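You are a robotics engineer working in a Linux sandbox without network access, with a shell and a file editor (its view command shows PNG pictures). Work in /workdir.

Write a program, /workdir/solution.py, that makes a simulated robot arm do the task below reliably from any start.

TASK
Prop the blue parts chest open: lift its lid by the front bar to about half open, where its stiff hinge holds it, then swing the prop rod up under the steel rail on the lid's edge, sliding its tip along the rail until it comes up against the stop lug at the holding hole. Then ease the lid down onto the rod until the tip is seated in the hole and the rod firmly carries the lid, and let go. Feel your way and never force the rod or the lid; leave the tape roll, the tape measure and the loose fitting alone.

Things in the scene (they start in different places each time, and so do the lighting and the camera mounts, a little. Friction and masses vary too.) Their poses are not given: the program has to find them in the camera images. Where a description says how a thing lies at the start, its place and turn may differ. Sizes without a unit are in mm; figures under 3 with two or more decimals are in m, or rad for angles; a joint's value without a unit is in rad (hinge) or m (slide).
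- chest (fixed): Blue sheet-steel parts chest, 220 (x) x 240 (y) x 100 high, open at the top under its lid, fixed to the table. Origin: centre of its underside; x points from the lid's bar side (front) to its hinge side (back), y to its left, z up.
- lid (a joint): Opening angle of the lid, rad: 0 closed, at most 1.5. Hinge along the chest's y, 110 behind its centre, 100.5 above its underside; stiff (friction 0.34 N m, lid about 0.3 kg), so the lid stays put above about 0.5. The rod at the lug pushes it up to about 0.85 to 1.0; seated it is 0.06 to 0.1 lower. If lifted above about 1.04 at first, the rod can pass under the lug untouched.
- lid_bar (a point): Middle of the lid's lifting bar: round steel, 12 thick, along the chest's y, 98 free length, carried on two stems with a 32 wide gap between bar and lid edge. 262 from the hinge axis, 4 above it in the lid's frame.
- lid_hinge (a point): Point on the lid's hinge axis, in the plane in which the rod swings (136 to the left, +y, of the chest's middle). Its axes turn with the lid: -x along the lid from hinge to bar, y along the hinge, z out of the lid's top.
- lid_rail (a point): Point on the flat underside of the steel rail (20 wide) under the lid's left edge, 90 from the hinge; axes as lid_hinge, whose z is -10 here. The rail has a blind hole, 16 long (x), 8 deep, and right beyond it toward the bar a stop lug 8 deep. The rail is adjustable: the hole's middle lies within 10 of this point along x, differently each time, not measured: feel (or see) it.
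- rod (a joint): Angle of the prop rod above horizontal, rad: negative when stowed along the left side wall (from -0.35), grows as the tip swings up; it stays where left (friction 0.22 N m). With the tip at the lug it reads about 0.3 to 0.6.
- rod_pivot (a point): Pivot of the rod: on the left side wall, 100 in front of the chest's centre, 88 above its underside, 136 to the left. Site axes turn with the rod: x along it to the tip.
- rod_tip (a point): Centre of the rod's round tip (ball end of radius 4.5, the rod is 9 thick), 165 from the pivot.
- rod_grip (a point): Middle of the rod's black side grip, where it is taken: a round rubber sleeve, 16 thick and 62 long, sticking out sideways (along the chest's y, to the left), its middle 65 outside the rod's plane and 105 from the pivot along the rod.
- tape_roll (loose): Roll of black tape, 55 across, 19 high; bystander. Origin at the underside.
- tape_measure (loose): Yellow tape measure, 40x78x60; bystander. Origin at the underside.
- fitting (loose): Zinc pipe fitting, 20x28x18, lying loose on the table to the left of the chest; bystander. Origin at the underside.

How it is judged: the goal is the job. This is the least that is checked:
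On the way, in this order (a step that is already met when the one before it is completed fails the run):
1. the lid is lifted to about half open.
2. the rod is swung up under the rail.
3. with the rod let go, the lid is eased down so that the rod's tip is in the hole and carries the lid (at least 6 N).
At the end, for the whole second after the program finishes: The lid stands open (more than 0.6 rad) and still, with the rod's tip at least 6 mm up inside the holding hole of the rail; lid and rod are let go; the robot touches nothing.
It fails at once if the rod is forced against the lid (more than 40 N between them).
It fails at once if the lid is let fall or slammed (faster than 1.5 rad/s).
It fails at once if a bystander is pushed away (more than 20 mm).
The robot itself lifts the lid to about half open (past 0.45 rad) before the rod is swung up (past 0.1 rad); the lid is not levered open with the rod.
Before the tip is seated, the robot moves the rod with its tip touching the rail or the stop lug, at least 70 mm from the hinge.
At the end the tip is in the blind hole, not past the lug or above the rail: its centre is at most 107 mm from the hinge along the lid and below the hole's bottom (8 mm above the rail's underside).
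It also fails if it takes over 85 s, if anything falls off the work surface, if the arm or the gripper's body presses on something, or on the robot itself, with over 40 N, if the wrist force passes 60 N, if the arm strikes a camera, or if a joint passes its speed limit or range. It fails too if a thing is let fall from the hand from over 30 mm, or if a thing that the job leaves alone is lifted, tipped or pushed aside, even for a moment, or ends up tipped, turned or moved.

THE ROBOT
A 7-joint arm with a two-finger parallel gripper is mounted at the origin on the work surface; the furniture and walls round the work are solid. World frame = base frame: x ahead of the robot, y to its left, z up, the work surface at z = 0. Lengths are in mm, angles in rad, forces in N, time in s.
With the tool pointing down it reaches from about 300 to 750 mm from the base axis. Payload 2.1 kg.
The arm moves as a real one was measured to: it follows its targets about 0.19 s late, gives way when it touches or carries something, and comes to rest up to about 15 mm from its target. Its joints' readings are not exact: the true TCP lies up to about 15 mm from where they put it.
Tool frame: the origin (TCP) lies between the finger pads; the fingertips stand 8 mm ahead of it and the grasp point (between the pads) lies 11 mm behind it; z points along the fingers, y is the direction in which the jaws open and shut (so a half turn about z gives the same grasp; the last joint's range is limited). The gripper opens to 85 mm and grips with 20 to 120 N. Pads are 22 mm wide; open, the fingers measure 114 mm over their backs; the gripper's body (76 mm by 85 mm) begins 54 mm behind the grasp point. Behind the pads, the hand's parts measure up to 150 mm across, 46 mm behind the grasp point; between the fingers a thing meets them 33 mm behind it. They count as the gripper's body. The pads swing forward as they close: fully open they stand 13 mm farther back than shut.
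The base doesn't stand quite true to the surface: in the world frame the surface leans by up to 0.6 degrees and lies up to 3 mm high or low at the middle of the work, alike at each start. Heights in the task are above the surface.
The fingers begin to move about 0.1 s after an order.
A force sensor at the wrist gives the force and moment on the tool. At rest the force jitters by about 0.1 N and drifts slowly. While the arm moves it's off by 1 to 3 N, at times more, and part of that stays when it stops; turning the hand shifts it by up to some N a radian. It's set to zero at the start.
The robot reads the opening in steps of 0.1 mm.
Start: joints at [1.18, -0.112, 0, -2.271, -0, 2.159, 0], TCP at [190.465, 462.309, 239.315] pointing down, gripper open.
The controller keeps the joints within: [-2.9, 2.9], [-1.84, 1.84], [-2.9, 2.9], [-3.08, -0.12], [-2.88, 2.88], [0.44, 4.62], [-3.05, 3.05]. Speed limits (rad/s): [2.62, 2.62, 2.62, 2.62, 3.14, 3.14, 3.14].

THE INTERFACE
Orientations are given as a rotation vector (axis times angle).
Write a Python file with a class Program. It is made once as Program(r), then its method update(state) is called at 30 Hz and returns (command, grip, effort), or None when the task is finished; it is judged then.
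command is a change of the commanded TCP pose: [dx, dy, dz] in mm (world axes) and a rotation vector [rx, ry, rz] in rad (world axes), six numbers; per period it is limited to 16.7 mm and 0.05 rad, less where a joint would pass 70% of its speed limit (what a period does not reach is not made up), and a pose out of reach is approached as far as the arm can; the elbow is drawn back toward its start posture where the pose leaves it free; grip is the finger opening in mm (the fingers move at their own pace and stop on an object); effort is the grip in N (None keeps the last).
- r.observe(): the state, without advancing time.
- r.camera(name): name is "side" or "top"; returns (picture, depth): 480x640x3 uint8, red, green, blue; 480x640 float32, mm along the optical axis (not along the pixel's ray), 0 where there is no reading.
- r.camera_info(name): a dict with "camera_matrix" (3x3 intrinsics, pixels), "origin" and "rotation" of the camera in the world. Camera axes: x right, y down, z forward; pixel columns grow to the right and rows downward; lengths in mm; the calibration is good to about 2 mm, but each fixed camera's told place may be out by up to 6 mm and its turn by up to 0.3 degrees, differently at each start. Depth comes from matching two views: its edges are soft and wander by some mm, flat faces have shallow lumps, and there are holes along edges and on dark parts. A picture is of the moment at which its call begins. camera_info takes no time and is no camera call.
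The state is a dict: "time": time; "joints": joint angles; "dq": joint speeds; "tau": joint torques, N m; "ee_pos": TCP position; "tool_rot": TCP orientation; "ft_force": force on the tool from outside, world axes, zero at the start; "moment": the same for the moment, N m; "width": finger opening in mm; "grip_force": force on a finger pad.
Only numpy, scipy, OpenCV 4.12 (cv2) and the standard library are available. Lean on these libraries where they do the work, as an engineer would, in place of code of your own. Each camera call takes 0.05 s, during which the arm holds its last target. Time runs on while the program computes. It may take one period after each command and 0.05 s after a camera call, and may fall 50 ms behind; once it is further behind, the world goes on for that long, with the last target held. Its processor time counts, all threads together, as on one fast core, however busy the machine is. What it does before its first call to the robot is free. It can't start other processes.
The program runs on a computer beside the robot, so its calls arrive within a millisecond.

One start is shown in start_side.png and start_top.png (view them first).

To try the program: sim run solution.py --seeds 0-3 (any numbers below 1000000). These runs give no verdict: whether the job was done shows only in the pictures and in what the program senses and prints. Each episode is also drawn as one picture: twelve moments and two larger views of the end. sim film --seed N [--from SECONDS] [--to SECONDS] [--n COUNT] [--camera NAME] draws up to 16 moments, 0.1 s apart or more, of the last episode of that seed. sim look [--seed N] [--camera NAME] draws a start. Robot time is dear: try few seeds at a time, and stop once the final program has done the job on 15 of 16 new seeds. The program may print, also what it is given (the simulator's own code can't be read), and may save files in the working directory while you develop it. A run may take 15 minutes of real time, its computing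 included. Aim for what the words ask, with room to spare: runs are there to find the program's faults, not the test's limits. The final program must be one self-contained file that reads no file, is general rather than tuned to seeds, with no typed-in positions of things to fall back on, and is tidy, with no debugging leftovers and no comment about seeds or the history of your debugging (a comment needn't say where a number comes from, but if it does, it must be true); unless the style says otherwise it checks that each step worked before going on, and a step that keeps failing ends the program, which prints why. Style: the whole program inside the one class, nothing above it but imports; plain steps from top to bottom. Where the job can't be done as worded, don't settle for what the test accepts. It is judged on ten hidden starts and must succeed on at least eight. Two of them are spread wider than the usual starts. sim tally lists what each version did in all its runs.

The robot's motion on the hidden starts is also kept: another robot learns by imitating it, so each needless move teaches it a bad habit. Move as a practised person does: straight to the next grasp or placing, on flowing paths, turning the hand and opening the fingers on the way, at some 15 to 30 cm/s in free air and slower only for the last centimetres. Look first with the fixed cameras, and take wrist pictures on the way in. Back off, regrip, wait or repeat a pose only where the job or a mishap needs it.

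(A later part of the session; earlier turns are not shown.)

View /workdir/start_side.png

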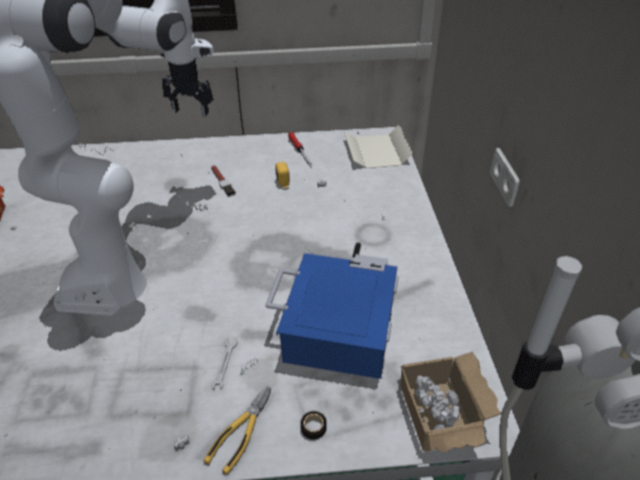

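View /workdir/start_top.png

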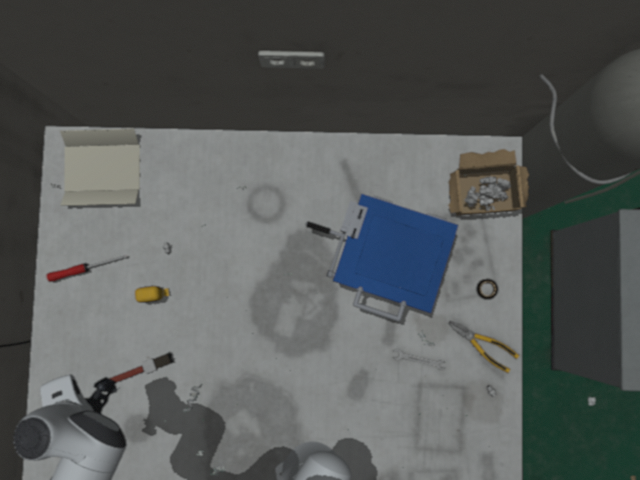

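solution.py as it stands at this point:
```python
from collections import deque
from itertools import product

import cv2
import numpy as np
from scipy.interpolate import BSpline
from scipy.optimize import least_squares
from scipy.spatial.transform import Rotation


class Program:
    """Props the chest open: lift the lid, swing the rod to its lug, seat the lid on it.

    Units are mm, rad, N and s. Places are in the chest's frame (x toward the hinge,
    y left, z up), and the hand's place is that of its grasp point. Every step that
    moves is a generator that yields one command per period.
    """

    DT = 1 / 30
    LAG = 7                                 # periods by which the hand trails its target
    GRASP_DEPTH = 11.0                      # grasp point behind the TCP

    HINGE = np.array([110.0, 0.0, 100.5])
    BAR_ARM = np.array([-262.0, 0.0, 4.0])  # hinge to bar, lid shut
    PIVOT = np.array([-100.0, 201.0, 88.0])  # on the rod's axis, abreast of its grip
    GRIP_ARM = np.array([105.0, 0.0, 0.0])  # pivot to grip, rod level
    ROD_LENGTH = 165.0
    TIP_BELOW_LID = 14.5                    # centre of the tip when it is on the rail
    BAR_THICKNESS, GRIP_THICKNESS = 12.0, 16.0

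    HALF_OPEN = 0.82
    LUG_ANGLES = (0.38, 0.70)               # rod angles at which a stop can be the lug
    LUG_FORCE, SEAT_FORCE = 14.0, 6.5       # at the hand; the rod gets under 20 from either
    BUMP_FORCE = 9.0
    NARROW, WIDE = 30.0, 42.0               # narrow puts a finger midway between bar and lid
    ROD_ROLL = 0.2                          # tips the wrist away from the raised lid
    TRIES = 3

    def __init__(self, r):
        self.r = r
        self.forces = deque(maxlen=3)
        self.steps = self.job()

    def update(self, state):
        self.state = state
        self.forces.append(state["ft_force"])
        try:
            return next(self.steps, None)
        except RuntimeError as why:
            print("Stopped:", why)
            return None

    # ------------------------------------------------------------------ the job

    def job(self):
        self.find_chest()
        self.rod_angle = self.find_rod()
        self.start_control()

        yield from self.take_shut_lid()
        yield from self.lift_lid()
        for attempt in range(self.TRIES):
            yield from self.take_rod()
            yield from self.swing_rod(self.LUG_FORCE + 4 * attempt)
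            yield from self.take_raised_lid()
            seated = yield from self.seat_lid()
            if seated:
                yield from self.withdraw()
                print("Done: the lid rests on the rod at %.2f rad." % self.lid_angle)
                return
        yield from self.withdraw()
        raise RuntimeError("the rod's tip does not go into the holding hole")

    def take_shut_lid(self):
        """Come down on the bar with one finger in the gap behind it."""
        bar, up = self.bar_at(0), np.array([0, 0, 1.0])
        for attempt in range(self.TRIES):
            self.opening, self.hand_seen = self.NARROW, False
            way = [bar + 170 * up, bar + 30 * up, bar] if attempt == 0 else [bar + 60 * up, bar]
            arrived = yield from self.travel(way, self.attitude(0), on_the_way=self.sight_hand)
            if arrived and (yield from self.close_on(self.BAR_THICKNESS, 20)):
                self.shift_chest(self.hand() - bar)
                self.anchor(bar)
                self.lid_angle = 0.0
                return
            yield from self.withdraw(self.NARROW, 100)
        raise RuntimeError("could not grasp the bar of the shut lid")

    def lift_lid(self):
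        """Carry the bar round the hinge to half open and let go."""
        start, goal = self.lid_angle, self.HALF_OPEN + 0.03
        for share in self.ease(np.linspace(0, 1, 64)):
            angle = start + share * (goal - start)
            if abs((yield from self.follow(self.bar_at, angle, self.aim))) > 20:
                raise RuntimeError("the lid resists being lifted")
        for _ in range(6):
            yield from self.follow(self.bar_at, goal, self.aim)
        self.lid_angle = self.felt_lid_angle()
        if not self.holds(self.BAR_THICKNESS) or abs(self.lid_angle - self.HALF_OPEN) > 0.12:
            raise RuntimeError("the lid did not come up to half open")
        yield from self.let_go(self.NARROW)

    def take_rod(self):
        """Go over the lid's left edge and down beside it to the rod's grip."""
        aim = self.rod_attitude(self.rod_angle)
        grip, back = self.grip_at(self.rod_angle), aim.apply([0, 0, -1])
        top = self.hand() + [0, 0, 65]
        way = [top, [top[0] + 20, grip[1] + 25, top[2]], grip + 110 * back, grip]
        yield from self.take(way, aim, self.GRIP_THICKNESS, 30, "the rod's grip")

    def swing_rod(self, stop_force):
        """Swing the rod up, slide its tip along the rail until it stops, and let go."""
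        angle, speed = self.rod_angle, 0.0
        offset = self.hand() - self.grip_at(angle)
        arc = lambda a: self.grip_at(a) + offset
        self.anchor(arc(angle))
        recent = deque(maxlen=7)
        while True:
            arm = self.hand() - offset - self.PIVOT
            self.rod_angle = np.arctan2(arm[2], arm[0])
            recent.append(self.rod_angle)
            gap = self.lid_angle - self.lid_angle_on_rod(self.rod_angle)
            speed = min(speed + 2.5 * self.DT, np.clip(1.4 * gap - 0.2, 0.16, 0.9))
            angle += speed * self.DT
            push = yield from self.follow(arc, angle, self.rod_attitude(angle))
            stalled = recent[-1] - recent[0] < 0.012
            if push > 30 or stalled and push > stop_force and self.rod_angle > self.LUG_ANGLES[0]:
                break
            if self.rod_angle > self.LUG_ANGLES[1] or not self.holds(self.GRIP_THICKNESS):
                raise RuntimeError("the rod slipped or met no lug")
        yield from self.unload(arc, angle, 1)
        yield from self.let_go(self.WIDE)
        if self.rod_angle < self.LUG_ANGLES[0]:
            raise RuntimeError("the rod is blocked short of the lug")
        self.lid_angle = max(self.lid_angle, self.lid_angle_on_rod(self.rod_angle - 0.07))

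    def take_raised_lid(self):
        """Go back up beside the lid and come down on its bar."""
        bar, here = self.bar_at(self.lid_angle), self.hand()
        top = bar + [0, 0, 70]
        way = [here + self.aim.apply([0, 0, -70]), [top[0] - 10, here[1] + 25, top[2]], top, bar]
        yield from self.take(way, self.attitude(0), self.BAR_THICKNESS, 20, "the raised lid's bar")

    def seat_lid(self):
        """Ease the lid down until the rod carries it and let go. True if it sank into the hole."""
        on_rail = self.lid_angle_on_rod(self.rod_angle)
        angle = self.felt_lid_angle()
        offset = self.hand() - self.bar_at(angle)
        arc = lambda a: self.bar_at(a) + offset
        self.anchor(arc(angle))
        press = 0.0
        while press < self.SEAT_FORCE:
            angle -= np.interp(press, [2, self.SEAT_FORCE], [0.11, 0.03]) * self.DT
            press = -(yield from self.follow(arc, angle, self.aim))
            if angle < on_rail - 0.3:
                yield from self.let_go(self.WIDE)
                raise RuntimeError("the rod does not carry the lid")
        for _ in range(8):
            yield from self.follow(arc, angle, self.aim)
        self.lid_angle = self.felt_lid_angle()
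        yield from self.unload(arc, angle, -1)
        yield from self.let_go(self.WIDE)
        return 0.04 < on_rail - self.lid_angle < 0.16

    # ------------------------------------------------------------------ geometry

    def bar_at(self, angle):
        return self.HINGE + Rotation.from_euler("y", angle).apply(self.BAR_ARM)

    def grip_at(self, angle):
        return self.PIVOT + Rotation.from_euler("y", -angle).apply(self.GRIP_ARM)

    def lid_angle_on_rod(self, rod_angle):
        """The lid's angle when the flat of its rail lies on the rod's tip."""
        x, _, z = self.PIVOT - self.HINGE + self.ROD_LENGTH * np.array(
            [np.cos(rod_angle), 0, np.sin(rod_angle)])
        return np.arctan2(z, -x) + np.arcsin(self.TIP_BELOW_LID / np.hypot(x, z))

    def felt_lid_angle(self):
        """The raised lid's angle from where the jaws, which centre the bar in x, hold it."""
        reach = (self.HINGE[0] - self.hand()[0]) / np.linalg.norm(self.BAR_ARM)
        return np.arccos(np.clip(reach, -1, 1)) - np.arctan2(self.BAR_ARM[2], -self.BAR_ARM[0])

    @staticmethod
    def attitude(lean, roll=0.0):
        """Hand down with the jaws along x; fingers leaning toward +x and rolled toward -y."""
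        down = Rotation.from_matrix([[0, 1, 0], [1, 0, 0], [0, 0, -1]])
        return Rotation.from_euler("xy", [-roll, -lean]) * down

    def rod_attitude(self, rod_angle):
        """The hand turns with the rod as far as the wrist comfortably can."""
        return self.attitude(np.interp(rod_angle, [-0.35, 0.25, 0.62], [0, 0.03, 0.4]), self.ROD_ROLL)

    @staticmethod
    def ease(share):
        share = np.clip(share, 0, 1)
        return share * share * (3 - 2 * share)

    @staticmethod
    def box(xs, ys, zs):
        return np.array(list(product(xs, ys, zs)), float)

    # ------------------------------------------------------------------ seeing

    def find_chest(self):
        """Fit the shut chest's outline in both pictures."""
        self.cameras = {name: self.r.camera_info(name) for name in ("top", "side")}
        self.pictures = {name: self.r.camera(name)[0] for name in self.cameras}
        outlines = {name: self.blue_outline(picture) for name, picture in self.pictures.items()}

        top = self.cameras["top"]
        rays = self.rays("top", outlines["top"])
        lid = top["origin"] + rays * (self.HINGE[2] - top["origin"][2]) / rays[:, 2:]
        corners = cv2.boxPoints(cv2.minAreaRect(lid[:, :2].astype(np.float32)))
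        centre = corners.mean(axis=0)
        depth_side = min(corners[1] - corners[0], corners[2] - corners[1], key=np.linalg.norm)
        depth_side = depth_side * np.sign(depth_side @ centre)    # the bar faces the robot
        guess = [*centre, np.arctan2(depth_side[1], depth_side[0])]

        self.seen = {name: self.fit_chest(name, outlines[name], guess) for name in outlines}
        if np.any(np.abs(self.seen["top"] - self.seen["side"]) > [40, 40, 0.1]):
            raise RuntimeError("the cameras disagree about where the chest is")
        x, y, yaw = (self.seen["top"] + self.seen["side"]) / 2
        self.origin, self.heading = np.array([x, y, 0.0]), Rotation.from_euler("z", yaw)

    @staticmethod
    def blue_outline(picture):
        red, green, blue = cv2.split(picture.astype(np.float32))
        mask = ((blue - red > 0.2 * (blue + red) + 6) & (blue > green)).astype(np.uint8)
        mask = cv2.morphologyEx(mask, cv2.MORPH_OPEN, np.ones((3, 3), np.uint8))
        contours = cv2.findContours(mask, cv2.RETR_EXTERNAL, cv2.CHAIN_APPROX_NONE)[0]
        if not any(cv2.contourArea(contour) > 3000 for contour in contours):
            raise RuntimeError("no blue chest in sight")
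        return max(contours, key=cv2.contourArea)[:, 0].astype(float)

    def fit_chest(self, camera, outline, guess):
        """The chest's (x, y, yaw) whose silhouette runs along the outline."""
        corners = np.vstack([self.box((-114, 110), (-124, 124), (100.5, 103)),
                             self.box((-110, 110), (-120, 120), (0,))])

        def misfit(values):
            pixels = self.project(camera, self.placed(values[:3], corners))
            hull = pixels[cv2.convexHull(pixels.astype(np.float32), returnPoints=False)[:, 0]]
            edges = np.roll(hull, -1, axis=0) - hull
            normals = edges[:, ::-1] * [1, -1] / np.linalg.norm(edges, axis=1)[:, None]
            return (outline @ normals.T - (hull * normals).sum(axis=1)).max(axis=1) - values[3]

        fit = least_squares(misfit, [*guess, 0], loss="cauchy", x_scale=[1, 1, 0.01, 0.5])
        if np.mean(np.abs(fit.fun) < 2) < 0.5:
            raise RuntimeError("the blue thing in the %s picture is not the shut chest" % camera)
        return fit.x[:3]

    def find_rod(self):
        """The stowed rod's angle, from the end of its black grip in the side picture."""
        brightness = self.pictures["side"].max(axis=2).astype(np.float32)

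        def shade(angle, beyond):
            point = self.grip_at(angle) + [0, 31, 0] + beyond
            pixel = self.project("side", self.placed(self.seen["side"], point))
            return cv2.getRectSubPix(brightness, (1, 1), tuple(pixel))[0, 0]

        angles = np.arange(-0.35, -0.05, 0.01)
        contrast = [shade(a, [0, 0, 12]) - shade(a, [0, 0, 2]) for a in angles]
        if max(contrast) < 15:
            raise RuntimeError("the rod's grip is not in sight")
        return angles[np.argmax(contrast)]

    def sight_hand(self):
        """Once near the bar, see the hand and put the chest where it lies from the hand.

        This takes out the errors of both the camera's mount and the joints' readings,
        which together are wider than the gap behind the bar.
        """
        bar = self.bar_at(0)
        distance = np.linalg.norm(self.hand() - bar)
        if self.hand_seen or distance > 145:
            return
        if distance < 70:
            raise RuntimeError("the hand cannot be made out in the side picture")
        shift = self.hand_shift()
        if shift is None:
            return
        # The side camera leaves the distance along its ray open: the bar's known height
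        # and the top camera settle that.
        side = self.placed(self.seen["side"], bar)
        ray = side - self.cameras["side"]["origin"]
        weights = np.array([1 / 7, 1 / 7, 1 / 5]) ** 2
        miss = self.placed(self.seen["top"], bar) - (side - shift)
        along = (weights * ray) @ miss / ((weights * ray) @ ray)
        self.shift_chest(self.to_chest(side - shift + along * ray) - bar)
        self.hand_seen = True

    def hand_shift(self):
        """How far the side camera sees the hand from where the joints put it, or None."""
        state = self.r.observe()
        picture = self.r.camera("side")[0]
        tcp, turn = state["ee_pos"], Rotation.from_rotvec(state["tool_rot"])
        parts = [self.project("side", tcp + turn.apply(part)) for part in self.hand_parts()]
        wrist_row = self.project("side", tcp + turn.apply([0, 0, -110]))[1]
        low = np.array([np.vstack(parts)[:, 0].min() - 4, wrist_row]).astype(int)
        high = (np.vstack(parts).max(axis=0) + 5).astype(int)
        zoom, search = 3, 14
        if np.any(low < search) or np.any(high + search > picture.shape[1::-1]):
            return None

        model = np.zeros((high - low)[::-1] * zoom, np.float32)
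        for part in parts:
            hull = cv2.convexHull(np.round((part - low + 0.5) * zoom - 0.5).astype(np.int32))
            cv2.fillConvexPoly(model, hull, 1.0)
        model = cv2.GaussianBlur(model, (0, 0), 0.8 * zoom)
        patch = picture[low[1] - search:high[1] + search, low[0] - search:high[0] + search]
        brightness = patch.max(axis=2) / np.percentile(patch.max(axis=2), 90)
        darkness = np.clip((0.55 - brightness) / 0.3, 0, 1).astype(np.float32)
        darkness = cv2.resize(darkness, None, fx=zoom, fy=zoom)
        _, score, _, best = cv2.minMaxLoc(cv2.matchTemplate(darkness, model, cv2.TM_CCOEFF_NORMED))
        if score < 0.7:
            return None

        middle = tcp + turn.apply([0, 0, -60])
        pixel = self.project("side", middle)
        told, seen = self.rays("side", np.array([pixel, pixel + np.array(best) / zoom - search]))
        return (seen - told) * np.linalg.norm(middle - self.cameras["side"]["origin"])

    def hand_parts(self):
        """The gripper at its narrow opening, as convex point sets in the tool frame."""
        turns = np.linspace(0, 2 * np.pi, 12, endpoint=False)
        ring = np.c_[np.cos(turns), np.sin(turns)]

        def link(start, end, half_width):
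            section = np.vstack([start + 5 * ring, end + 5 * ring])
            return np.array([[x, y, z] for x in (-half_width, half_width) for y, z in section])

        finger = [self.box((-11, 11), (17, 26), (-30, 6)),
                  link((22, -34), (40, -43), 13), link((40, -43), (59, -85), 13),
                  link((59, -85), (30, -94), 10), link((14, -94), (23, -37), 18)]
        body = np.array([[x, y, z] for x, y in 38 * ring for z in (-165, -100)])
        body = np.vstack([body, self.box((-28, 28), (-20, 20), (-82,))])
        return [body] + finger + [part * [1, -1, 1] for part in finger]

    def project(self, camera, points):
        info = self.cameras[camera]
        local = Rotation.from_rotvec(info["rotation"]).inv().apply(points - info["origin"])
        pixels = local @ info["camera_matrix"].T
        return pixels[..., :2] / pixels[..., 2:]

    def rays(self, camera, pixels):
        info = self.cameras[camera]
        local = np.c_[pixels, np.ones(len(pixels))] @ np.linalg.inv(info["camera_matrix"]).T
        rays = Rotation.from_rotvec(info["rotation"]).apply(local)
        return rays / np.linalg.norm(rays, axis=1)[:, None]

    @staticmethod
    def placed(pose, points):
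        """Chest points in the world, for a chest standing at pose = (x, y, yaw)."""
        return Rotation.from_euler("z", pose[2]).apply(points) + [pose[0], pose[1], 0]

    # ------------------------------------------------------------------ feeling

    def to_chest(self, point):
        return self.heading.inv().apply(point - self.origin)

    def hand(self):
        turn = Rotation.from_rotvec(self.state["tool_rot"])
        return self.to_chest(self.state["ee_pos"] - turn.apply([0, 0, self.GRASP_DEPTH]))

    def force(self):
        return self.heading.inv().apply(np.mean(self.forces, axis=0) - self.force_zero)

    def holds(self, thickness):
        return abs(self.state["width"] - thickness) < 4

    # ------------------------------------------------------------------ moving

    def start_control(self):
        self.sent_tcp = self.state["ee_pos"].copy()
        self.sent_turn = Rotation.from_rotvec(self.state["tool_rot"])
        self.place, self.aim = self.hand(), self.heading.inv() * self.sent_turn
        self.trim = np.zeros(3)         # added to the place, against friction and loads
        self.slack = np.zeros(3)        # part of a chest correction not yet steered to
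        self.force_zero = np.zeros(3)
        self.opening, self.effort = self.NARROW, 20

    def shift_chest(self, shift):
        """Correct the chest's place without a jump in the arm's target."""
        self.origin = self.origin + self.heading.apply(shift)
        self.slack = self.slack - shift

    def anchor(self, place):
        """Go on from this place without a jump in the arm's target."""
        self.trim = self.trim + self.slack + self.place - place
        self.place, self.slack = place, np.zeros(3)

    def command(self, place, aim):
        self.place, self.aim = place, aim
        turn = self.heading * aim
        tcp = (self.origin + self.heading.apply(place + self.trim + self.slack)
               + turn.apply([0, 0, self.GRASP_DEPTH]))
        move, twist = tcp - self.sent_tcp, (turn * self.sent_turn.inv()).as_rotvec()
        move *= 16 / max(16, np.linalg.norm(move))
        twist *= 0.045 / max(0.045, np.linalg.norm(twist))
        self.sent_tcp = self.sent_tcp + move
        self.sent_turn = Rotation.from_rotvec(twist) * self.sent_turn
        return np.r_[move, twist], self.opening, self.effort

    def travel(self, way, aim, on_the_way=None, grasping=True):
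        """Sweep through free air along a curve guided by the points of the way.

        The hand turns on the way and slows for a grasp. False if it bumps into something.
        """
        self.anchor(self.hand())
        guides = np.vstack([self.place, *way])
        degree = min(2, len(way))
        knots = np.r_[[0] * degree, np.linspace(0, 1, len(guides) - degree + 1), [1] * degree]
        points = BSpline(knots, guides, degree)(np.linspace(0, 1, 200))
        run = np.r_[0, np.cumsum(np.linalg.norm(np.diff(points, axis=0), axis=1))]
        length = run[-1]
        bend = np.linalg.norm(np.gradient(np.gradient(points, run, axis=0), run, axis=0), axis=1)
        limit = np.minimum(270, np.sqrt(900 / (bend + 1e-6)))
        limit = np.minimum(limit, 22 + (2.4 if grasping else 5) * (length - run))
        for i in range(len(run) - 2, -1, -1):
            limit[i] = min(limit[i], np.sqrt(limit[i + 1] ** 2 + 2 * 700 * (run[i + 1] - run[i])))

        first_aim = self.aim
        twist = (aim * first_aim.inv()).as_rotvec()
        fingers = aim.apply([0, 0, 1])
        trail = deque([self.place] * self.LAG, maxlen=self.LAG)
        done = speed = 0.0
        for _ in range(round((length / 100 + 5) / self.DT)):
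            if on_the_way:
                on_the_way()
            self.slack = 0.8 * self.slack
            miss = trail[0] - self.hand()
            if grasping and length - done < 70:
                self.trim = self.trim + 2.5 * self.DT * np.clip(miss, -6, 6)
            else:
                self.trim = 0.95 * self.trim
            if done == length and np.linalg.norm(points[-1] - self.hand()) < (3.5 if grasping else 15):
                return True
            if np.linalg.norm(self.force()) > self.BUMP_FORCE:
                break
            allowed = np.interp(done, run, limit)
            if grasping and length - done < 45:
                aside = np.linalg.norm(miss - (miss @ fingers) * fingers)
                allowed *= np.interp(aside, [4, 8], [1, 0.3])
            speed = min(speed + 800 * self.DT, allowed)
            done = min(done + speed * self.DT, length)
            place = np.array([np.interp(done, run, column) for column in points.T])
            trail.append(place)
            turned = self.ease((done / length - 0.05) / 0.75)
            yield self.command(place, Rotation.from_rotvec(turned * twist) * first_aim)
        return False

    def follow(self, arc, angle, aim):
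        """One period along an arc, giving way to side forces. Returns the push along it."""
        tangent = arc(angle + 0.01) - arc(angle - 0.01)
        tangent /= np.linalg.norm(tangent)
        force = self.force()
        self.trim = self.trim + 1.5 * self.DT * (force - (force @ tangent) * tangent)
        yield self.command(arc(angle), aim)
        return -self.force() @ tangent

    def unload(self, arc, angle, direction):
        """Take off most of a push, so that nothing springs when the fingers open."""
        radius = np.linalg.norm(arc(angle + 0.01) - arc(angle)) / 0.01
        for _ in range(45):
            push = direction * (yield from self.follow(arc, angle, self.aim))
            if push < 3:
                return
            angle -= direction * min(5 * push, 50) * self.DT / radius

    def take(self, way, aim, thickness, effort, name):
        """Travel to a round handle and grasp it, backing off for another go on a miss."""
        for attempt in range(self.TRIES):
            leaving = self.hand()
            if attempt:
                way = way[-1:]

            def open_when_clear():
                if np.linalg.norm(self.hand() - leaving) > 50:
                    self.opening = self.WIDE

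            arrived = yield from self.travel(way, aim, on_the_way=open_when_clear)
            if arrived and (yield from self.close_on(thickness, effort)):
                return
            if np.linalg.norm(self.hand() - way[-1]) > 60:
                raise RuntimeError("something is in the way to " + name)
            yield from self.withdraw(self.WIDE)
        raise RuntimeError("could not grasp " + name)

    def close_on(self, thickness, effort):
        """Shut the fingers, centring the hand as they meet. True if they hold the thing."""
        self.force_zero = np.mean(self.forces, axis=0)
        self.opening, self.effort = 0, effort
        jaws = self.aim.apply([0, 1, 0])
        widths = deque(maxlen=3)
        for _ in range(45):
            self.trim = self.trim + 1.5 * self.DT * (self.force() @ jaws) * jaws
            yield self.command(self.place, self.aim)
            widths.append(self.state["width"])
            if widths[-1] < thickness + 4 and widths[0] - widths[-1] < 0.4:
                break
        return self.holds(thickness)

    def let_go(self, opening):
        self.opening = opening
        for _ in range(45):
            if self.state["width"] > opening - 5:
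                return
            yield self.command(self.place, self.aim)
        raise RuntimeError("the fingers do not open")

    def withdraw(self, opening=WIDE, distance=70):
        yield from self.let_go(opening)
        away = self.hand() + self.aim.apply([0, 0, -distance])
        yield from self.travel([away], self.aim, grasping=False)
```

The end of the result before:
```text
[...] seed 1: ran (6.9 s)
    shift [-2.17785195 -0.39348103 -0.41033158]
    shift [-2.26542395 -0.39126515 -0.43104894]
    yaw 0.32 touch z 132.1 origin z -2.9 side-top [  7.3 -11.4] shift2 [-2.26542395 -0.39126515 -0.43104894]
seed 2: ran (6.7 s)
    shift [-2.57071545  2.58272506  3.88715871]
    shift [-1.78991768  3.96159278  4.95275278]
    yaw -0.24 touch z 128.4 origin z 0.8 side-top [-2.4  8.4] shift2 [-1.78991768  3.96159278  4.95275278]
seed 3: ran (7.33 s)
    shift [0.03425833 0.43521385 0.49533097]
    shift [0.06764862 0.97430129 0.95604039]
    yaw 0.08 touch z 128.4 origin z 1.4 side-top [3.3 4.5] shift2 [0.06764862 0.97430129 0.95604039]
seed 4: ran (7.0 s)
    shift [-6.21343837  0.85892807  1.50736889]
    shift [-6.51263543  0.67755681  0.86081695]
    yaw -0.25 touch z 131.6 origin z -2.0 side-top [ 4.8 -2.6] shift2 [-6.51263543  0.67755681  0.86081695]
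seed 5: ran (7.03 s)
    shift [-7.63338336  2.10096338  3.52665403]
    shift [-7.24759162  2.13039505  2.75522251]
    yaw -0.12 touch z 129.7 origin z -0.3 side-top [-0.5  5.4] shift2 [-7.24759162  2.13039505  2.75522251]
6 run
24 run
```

```bash
cd /workdir; python3 - <<'E'
s=open('solution.py').read()
def rep(a,b):
    global s
    assert s.count(a)==1,a
    s=s.replace(a,b)
rep("(100.5, 103)","(100.5, 108.5)")
rep("[1 / 7, 1 / 7, 1 / 5]","[1 / 7, 1 / 7, 1 / 3]")
open('solution.py','w').write(s)
E
sed -i 's/(100.5,103)/(100.5,108.5)/' per.py; sed -i 's/(0,3))/(0,8))/' chk.py
cat > pt.py <<'E'
import pickle,glob,numpy as np,cv2,solution,time
from scipy.optimize import least_squares
fits=[]
def ls(*a,**k):
    r=least_squares(*a,**k);fits.append((np.mean(abs(r.fun)<2).round(2),r.x[3].round(1)));return r
solution.least_squares=ls
class Fake:
    def __init__(s,d): s.d=d
    def camera(s,n): return s.d[n]
    def camera_info(s,n): return s.d[n+'_info']
L=[];T=[];D=[]
for k,f in enumerate(sorted(glob.glob('data/p*'),key=lambda f:f.split('_')[1])):
    d=pickle.load(open(f,'rb'));p=solution.Program(Fake(d));fits.clear()
    try: p.find_chest();b=p.find_rod()
    except RuntimeError as e: print(k,'FAIL',e,fits);continue
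    df=p.seen['side']-p.seen['top'];D.append(df)
    print(k,'%.0f %.0f %.2f'%tuple(p.seen['top']),'%.1f %.1f %.3f'%tuple(df),'rod %.3f'%b,np.ravel(fits))
    u,v=p.project('side',p.placed(p.seen['side'],p.grip_at(-.32)+[0,25,0]));S=8
    im=cv2.warpAffine(d['side'][0][...,::-1],np.array([[S,0,150-S*u],[0,S,120-S*v]]),(300,260),flags=cv2.INTER_CUBIC)
    a=np.linspace(0,6.3,16);P=p.grip_at(b)+np.c_[8*np.cos(a),a*0+31,8*np.sin(a)]
    for x in p.project('side',p.placed(p.seen['side'],P)): cv2.circle(im,tuple(((x-[u,v])*S+[150,120]).round().astype(int)),1,(0,0,255),-1)
    cv2.putText(im,'%d %.2f'%(k,b),(5,20),0,.6,(0,0,255));L.append(im);T.append(cv2.resize(d['top'][0][100:,:,::-1],(320,190)))
print(np.mean(D,0),np.std(D,0))
for A,n in((L,'v.png'),(T,'v2.png')):
    A+=[A[0]*0]*(30-len(A));cv2.imwrite(n,np.vstack([np.hstack(A[i:i+6]) for i in range(0,30,6)]))
E
python3 pt.py
```

View /workdir/v.png

View /workdir/v2.png

```text
0 571 -193 0.08 2.8 1.9 -0.004 rod -0.350 [ 0.86 -0.6   0.86 -1.5 ]
1 580 -3 -0.29 -7.2 0.1 -0.002 rod -0.270 [ 0.86 -0.5   0.87 -1.6 ]
2 601 -32 0.32 7.0 -14.2 -0.012 rod -0.330 [ 0.85 -0.7   0.79 -1.7 ]
3 582 -44 -0.24 -1.6 5.7 -0.007 rod -0.290 [ 0.86 -0.7   0.85 -1.1 ]
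4 578 -134 -0.25 5.2 -5.4 0.002 rod -0.340 [ 0.86 -0.7   0.77 -1.5 ]
5 594 -81 -0.12 -0.2 2.7 0.000 rod -0.320 [ 0.86 -0.7   0.88 -1.2 ]
6 566 -133 -0.05 4.0 7.7 -0.008 rod -0.300 [ 0.86 -0.8   0.88 -1.3 ]
7 616 -21 0.20 -7.4 17.4 0.028 rod -0.350 [ 0.85 -0.6   0.59 -5.  ]
8 572 28 -0.15 -4.9 2.2 0.004 rod -0.270 [ 0.86 -0.6   0.75 -1.5 ]
9 FAIL the blue thing in the side picture is not the shut chest [(np.float64(0.86), np.float64(-0.7)), (np.float64(0.48), np.float64(-4.3))]
10 564 -96 -0.28 10.2 4.9 -0.009 rod -0.240 [ 0.85 -0.7   0.86 -1.5 ]
11 572 61 -0.19 -5.9 -3.6 0.001 rod -0.350 [ 0.86 -0.8   0.9  -1.6 ]
12 591 -67 -0.20 -0.7 4.9 0.001 rod -0.350 [ 0.86 -0.7   0.73 -1.5 ]
13 572 -111 -0.13 -7.2 -0.5 -0.003 rod -0.260 [ 0.86 -0.6   0.89 -1.3 ]
14 592 -35 0.26 -0.4 -11.4 -0.007 rod -0.320 [ 0.85 -0.5   0.81 -1.6 ]
15 571 16 -0.27 -1.3 -4.9 -0.006 rod -0.350 [ 0.86 -0.8   0.87 -2.1 ]
16 574 -163 -0.07 5.1 2.3 -0.001 rod -0.350 [ 0.86 -0.4   0.88 -1.  ]
17 595 -10 -0.06 1.2 -11.3 -0.003 rod -0.340 [ 0.85 -1.    0.89 -1.6 ]
18 567 70 -0.25 -4.1 2.4 -0.003 rod -0.290 [ 0.87 -1.    0.89 -1.5 ]
19 598 -94 -0.26 -1.2 -8.7 -0.001 rod -0.300 [ 0.86 -0.8   0.89 -1.5 ]
20 576 -121 0.04 2.5 0.2 0.001 rod -0.350 [ 0.86 -0.7   0.88 -1.2 ]
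21 588 -107 -0.24 -10.9 -11.4 -0.007 rod -0.280 [ 0.86 -0.3   0.88 -1.4 ]
22 FAIL the blue thing in the side picture is not the shut chest [(np.float64(0.86), np.float64(-0.8)), (np.float64(0.47), np.float64(-3.6))]
23 578 -134 -0.23 -4.3 1.5 0.004 rod -0.260 [ 0.85 -0.7   0.89 -1.4 ]
24 551 -173 0.03 4.2 -16.4 -0.002 rod -0.340 [ 0.85 -0.6   0.88 -1.2 ]
25 587 -140 -0.06 7.2 9.1 -0.007 rod -0.350 [ 0.85 -0.9   0.87 -1.5 ]
26 580 -123 0.16 4.6 -7.7 0.001 rod -0.310 [ 0.86 -0.7   0.85 -1.6 ]
27 608 -40 -0.27 -0.1 -9.0 -0.020 rod -0.350 [ 0.85 -0.7   0.88 -1.8 ]
28 543 -191 -0.09 -2.9 5.1 -0.013 rod -0.280 [ 0.85 -0.6   0.89 -1.3 ]
29 585 -59 -0.12 4.3 1.8 -0.009 rod -0.350 [ 0.86 -1.    0.88 -1.7 ]
[-0.07240456 -1.23147519 -0.00290596] [5.11499249 7.75018934 0.00809448]
```

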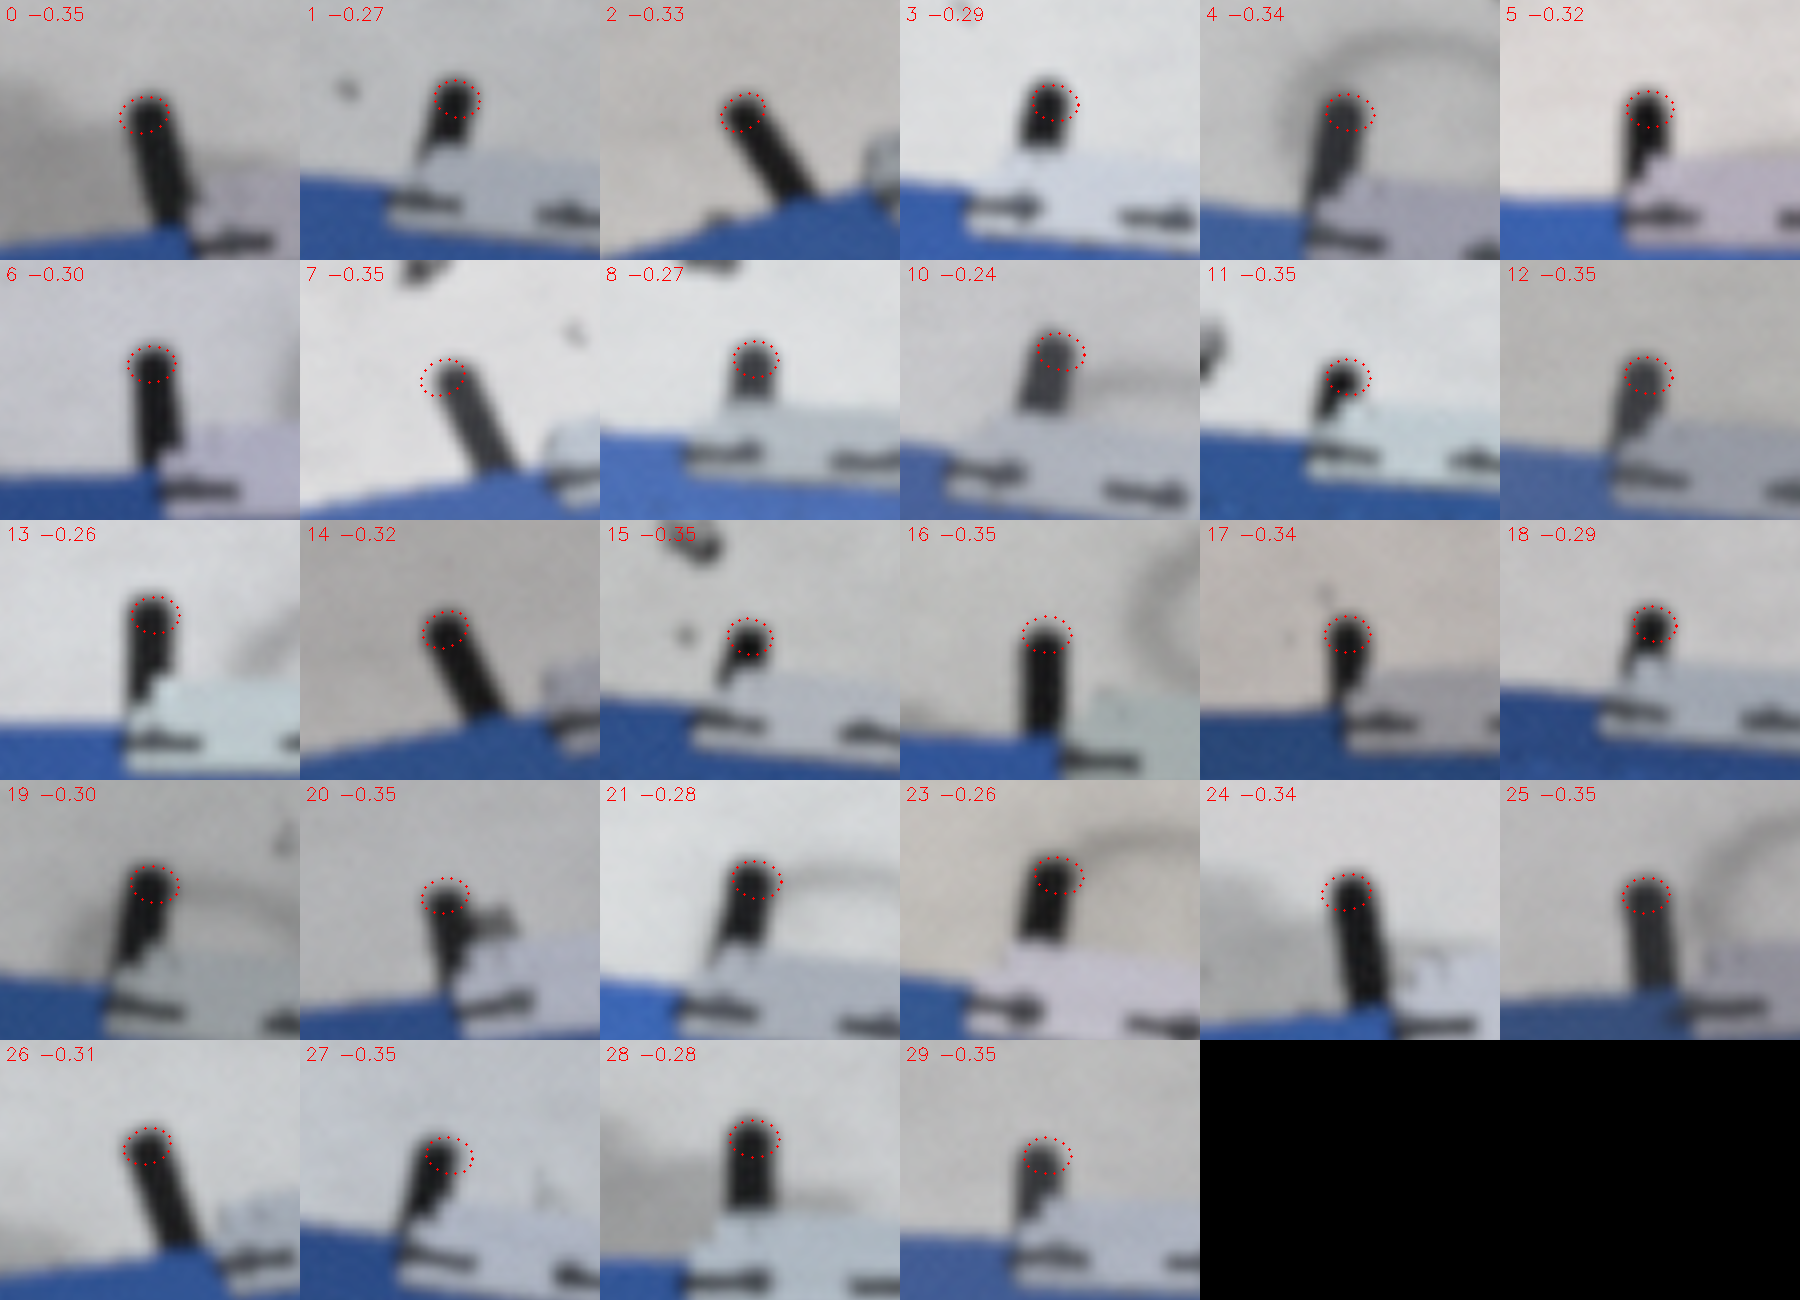

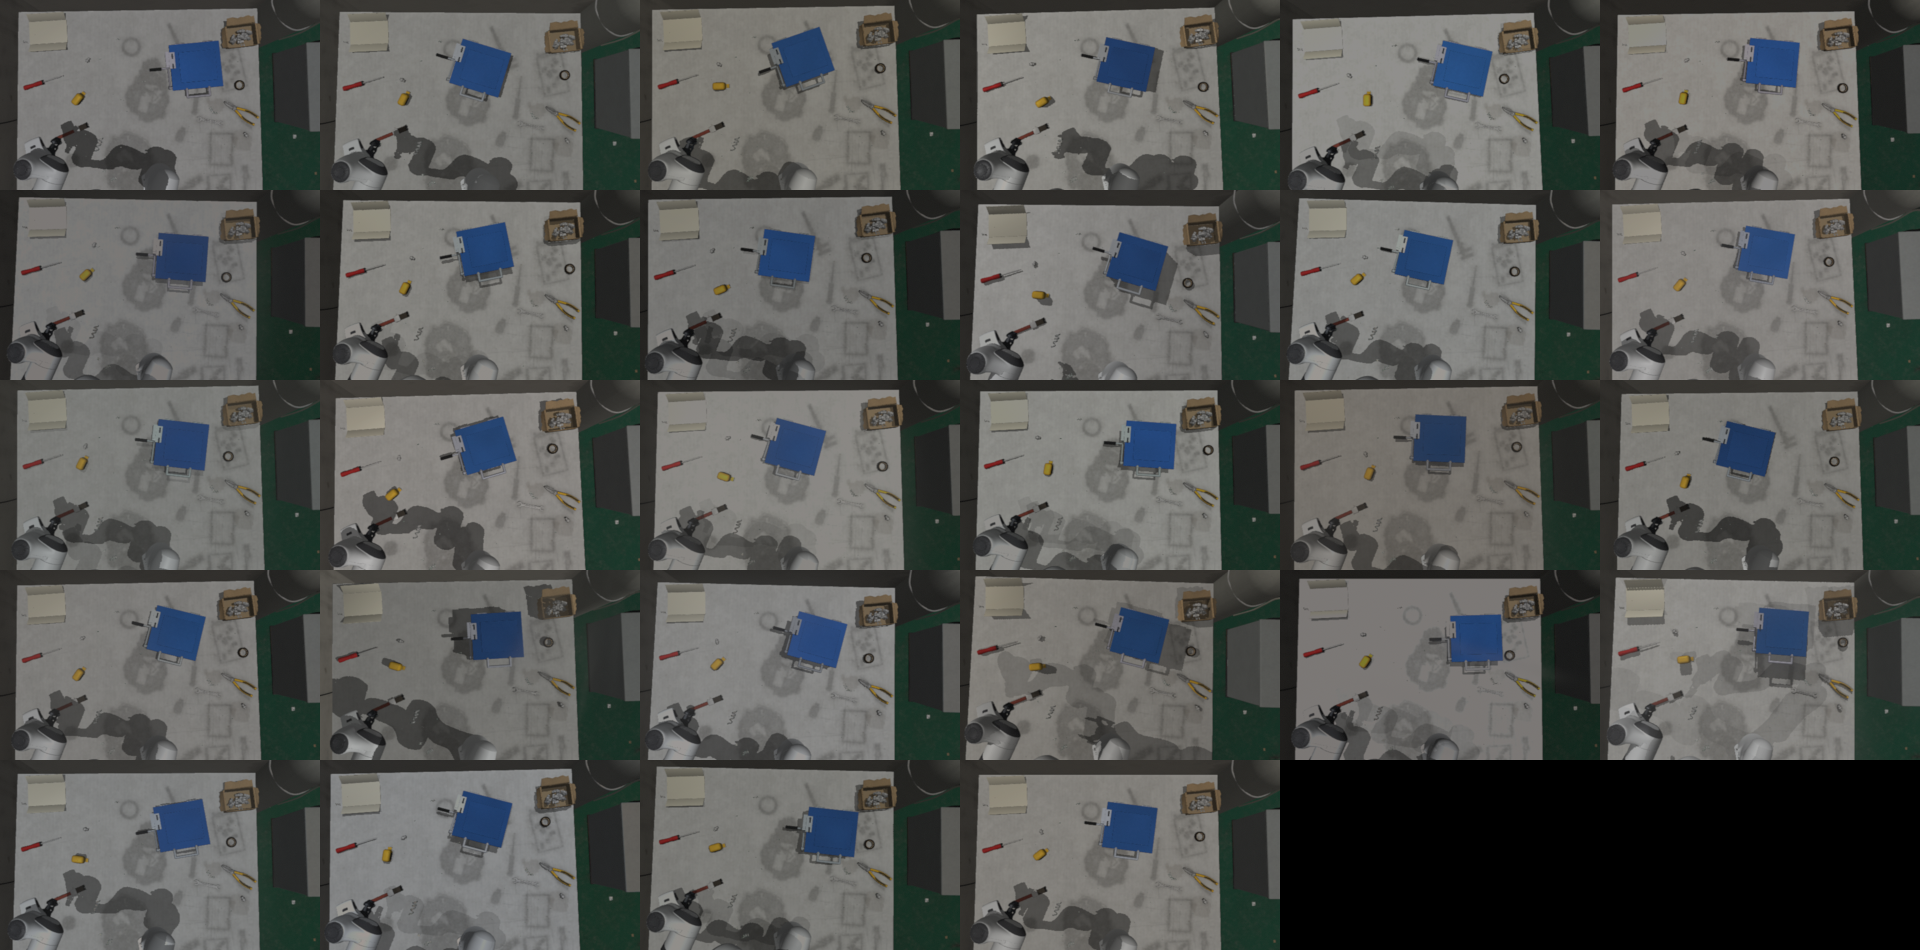

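```bash
cd /workdir; cat > v5.py <<'E'
import pickle,glob,numpy as np,cv2,solution
fs=sorted(glob.glob('data/p*'),key=lambda f:f.split('_')[1]);L=[]
for k in(7,9,22,12):
    d=pickle.load(open(fs[k],'rb'));im=d['side'][0];c=solution.Program.blue_outline(im);u,v=c.mean(0).astype(int)
    s=np.s_[v-80:v+85,u-85:u+80];f=im.astype('f4');o=im.copy();o[c[:,1].astype(int),c[:,0].astype(int)]=(255,0,0)
    g=cv2.GaussianBlur(f,(0,0),.7)
    a=np.clip((f[...,2]-f[...,0])*3+40,0,255).astype('u1');b=np.clip((g[...,2]-g[...,0])/(g[...,2]+g[...,0])*400+40,0,255).astype('u1')
    L.append(cv2.resize(np.vstack([o[s][...,::-1],np.dstack([a[s]]*3),np.dstack([b[s]]*3)]),None,fx=2.8,fy=2.8,interpolation=0))
    print(k,[im[v+dv-2:v+dv+2,u-2:u+2].mean((0,1)).round() for dv in(0,45,55,80)])
cv2.imwrite('v.png',np.hstack(L))
E
python3 v5.py
```

View /workdir/v.png

```text
7 [array([ 66., 101., 171.]), array([50., 60., 84.]), array([150., 151., 156.]), array([221., 221., 222.])]
9 [array([ 63.,  93., 150.]), array([51., 61., 83.]), array([58., 66., 85.]), array([215., 210., 208.])]
22 [array([ 56.,  86., 141.]), array([42., 52., 73.]), array([44., 53., 73.]), array([160., 158., 157.])]
12 [array([ 61.,  89., 143.]), array([ 57.,  73., 106.]), array([ 68.,  81., 110.]), array([183., 182., 179.])]
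```

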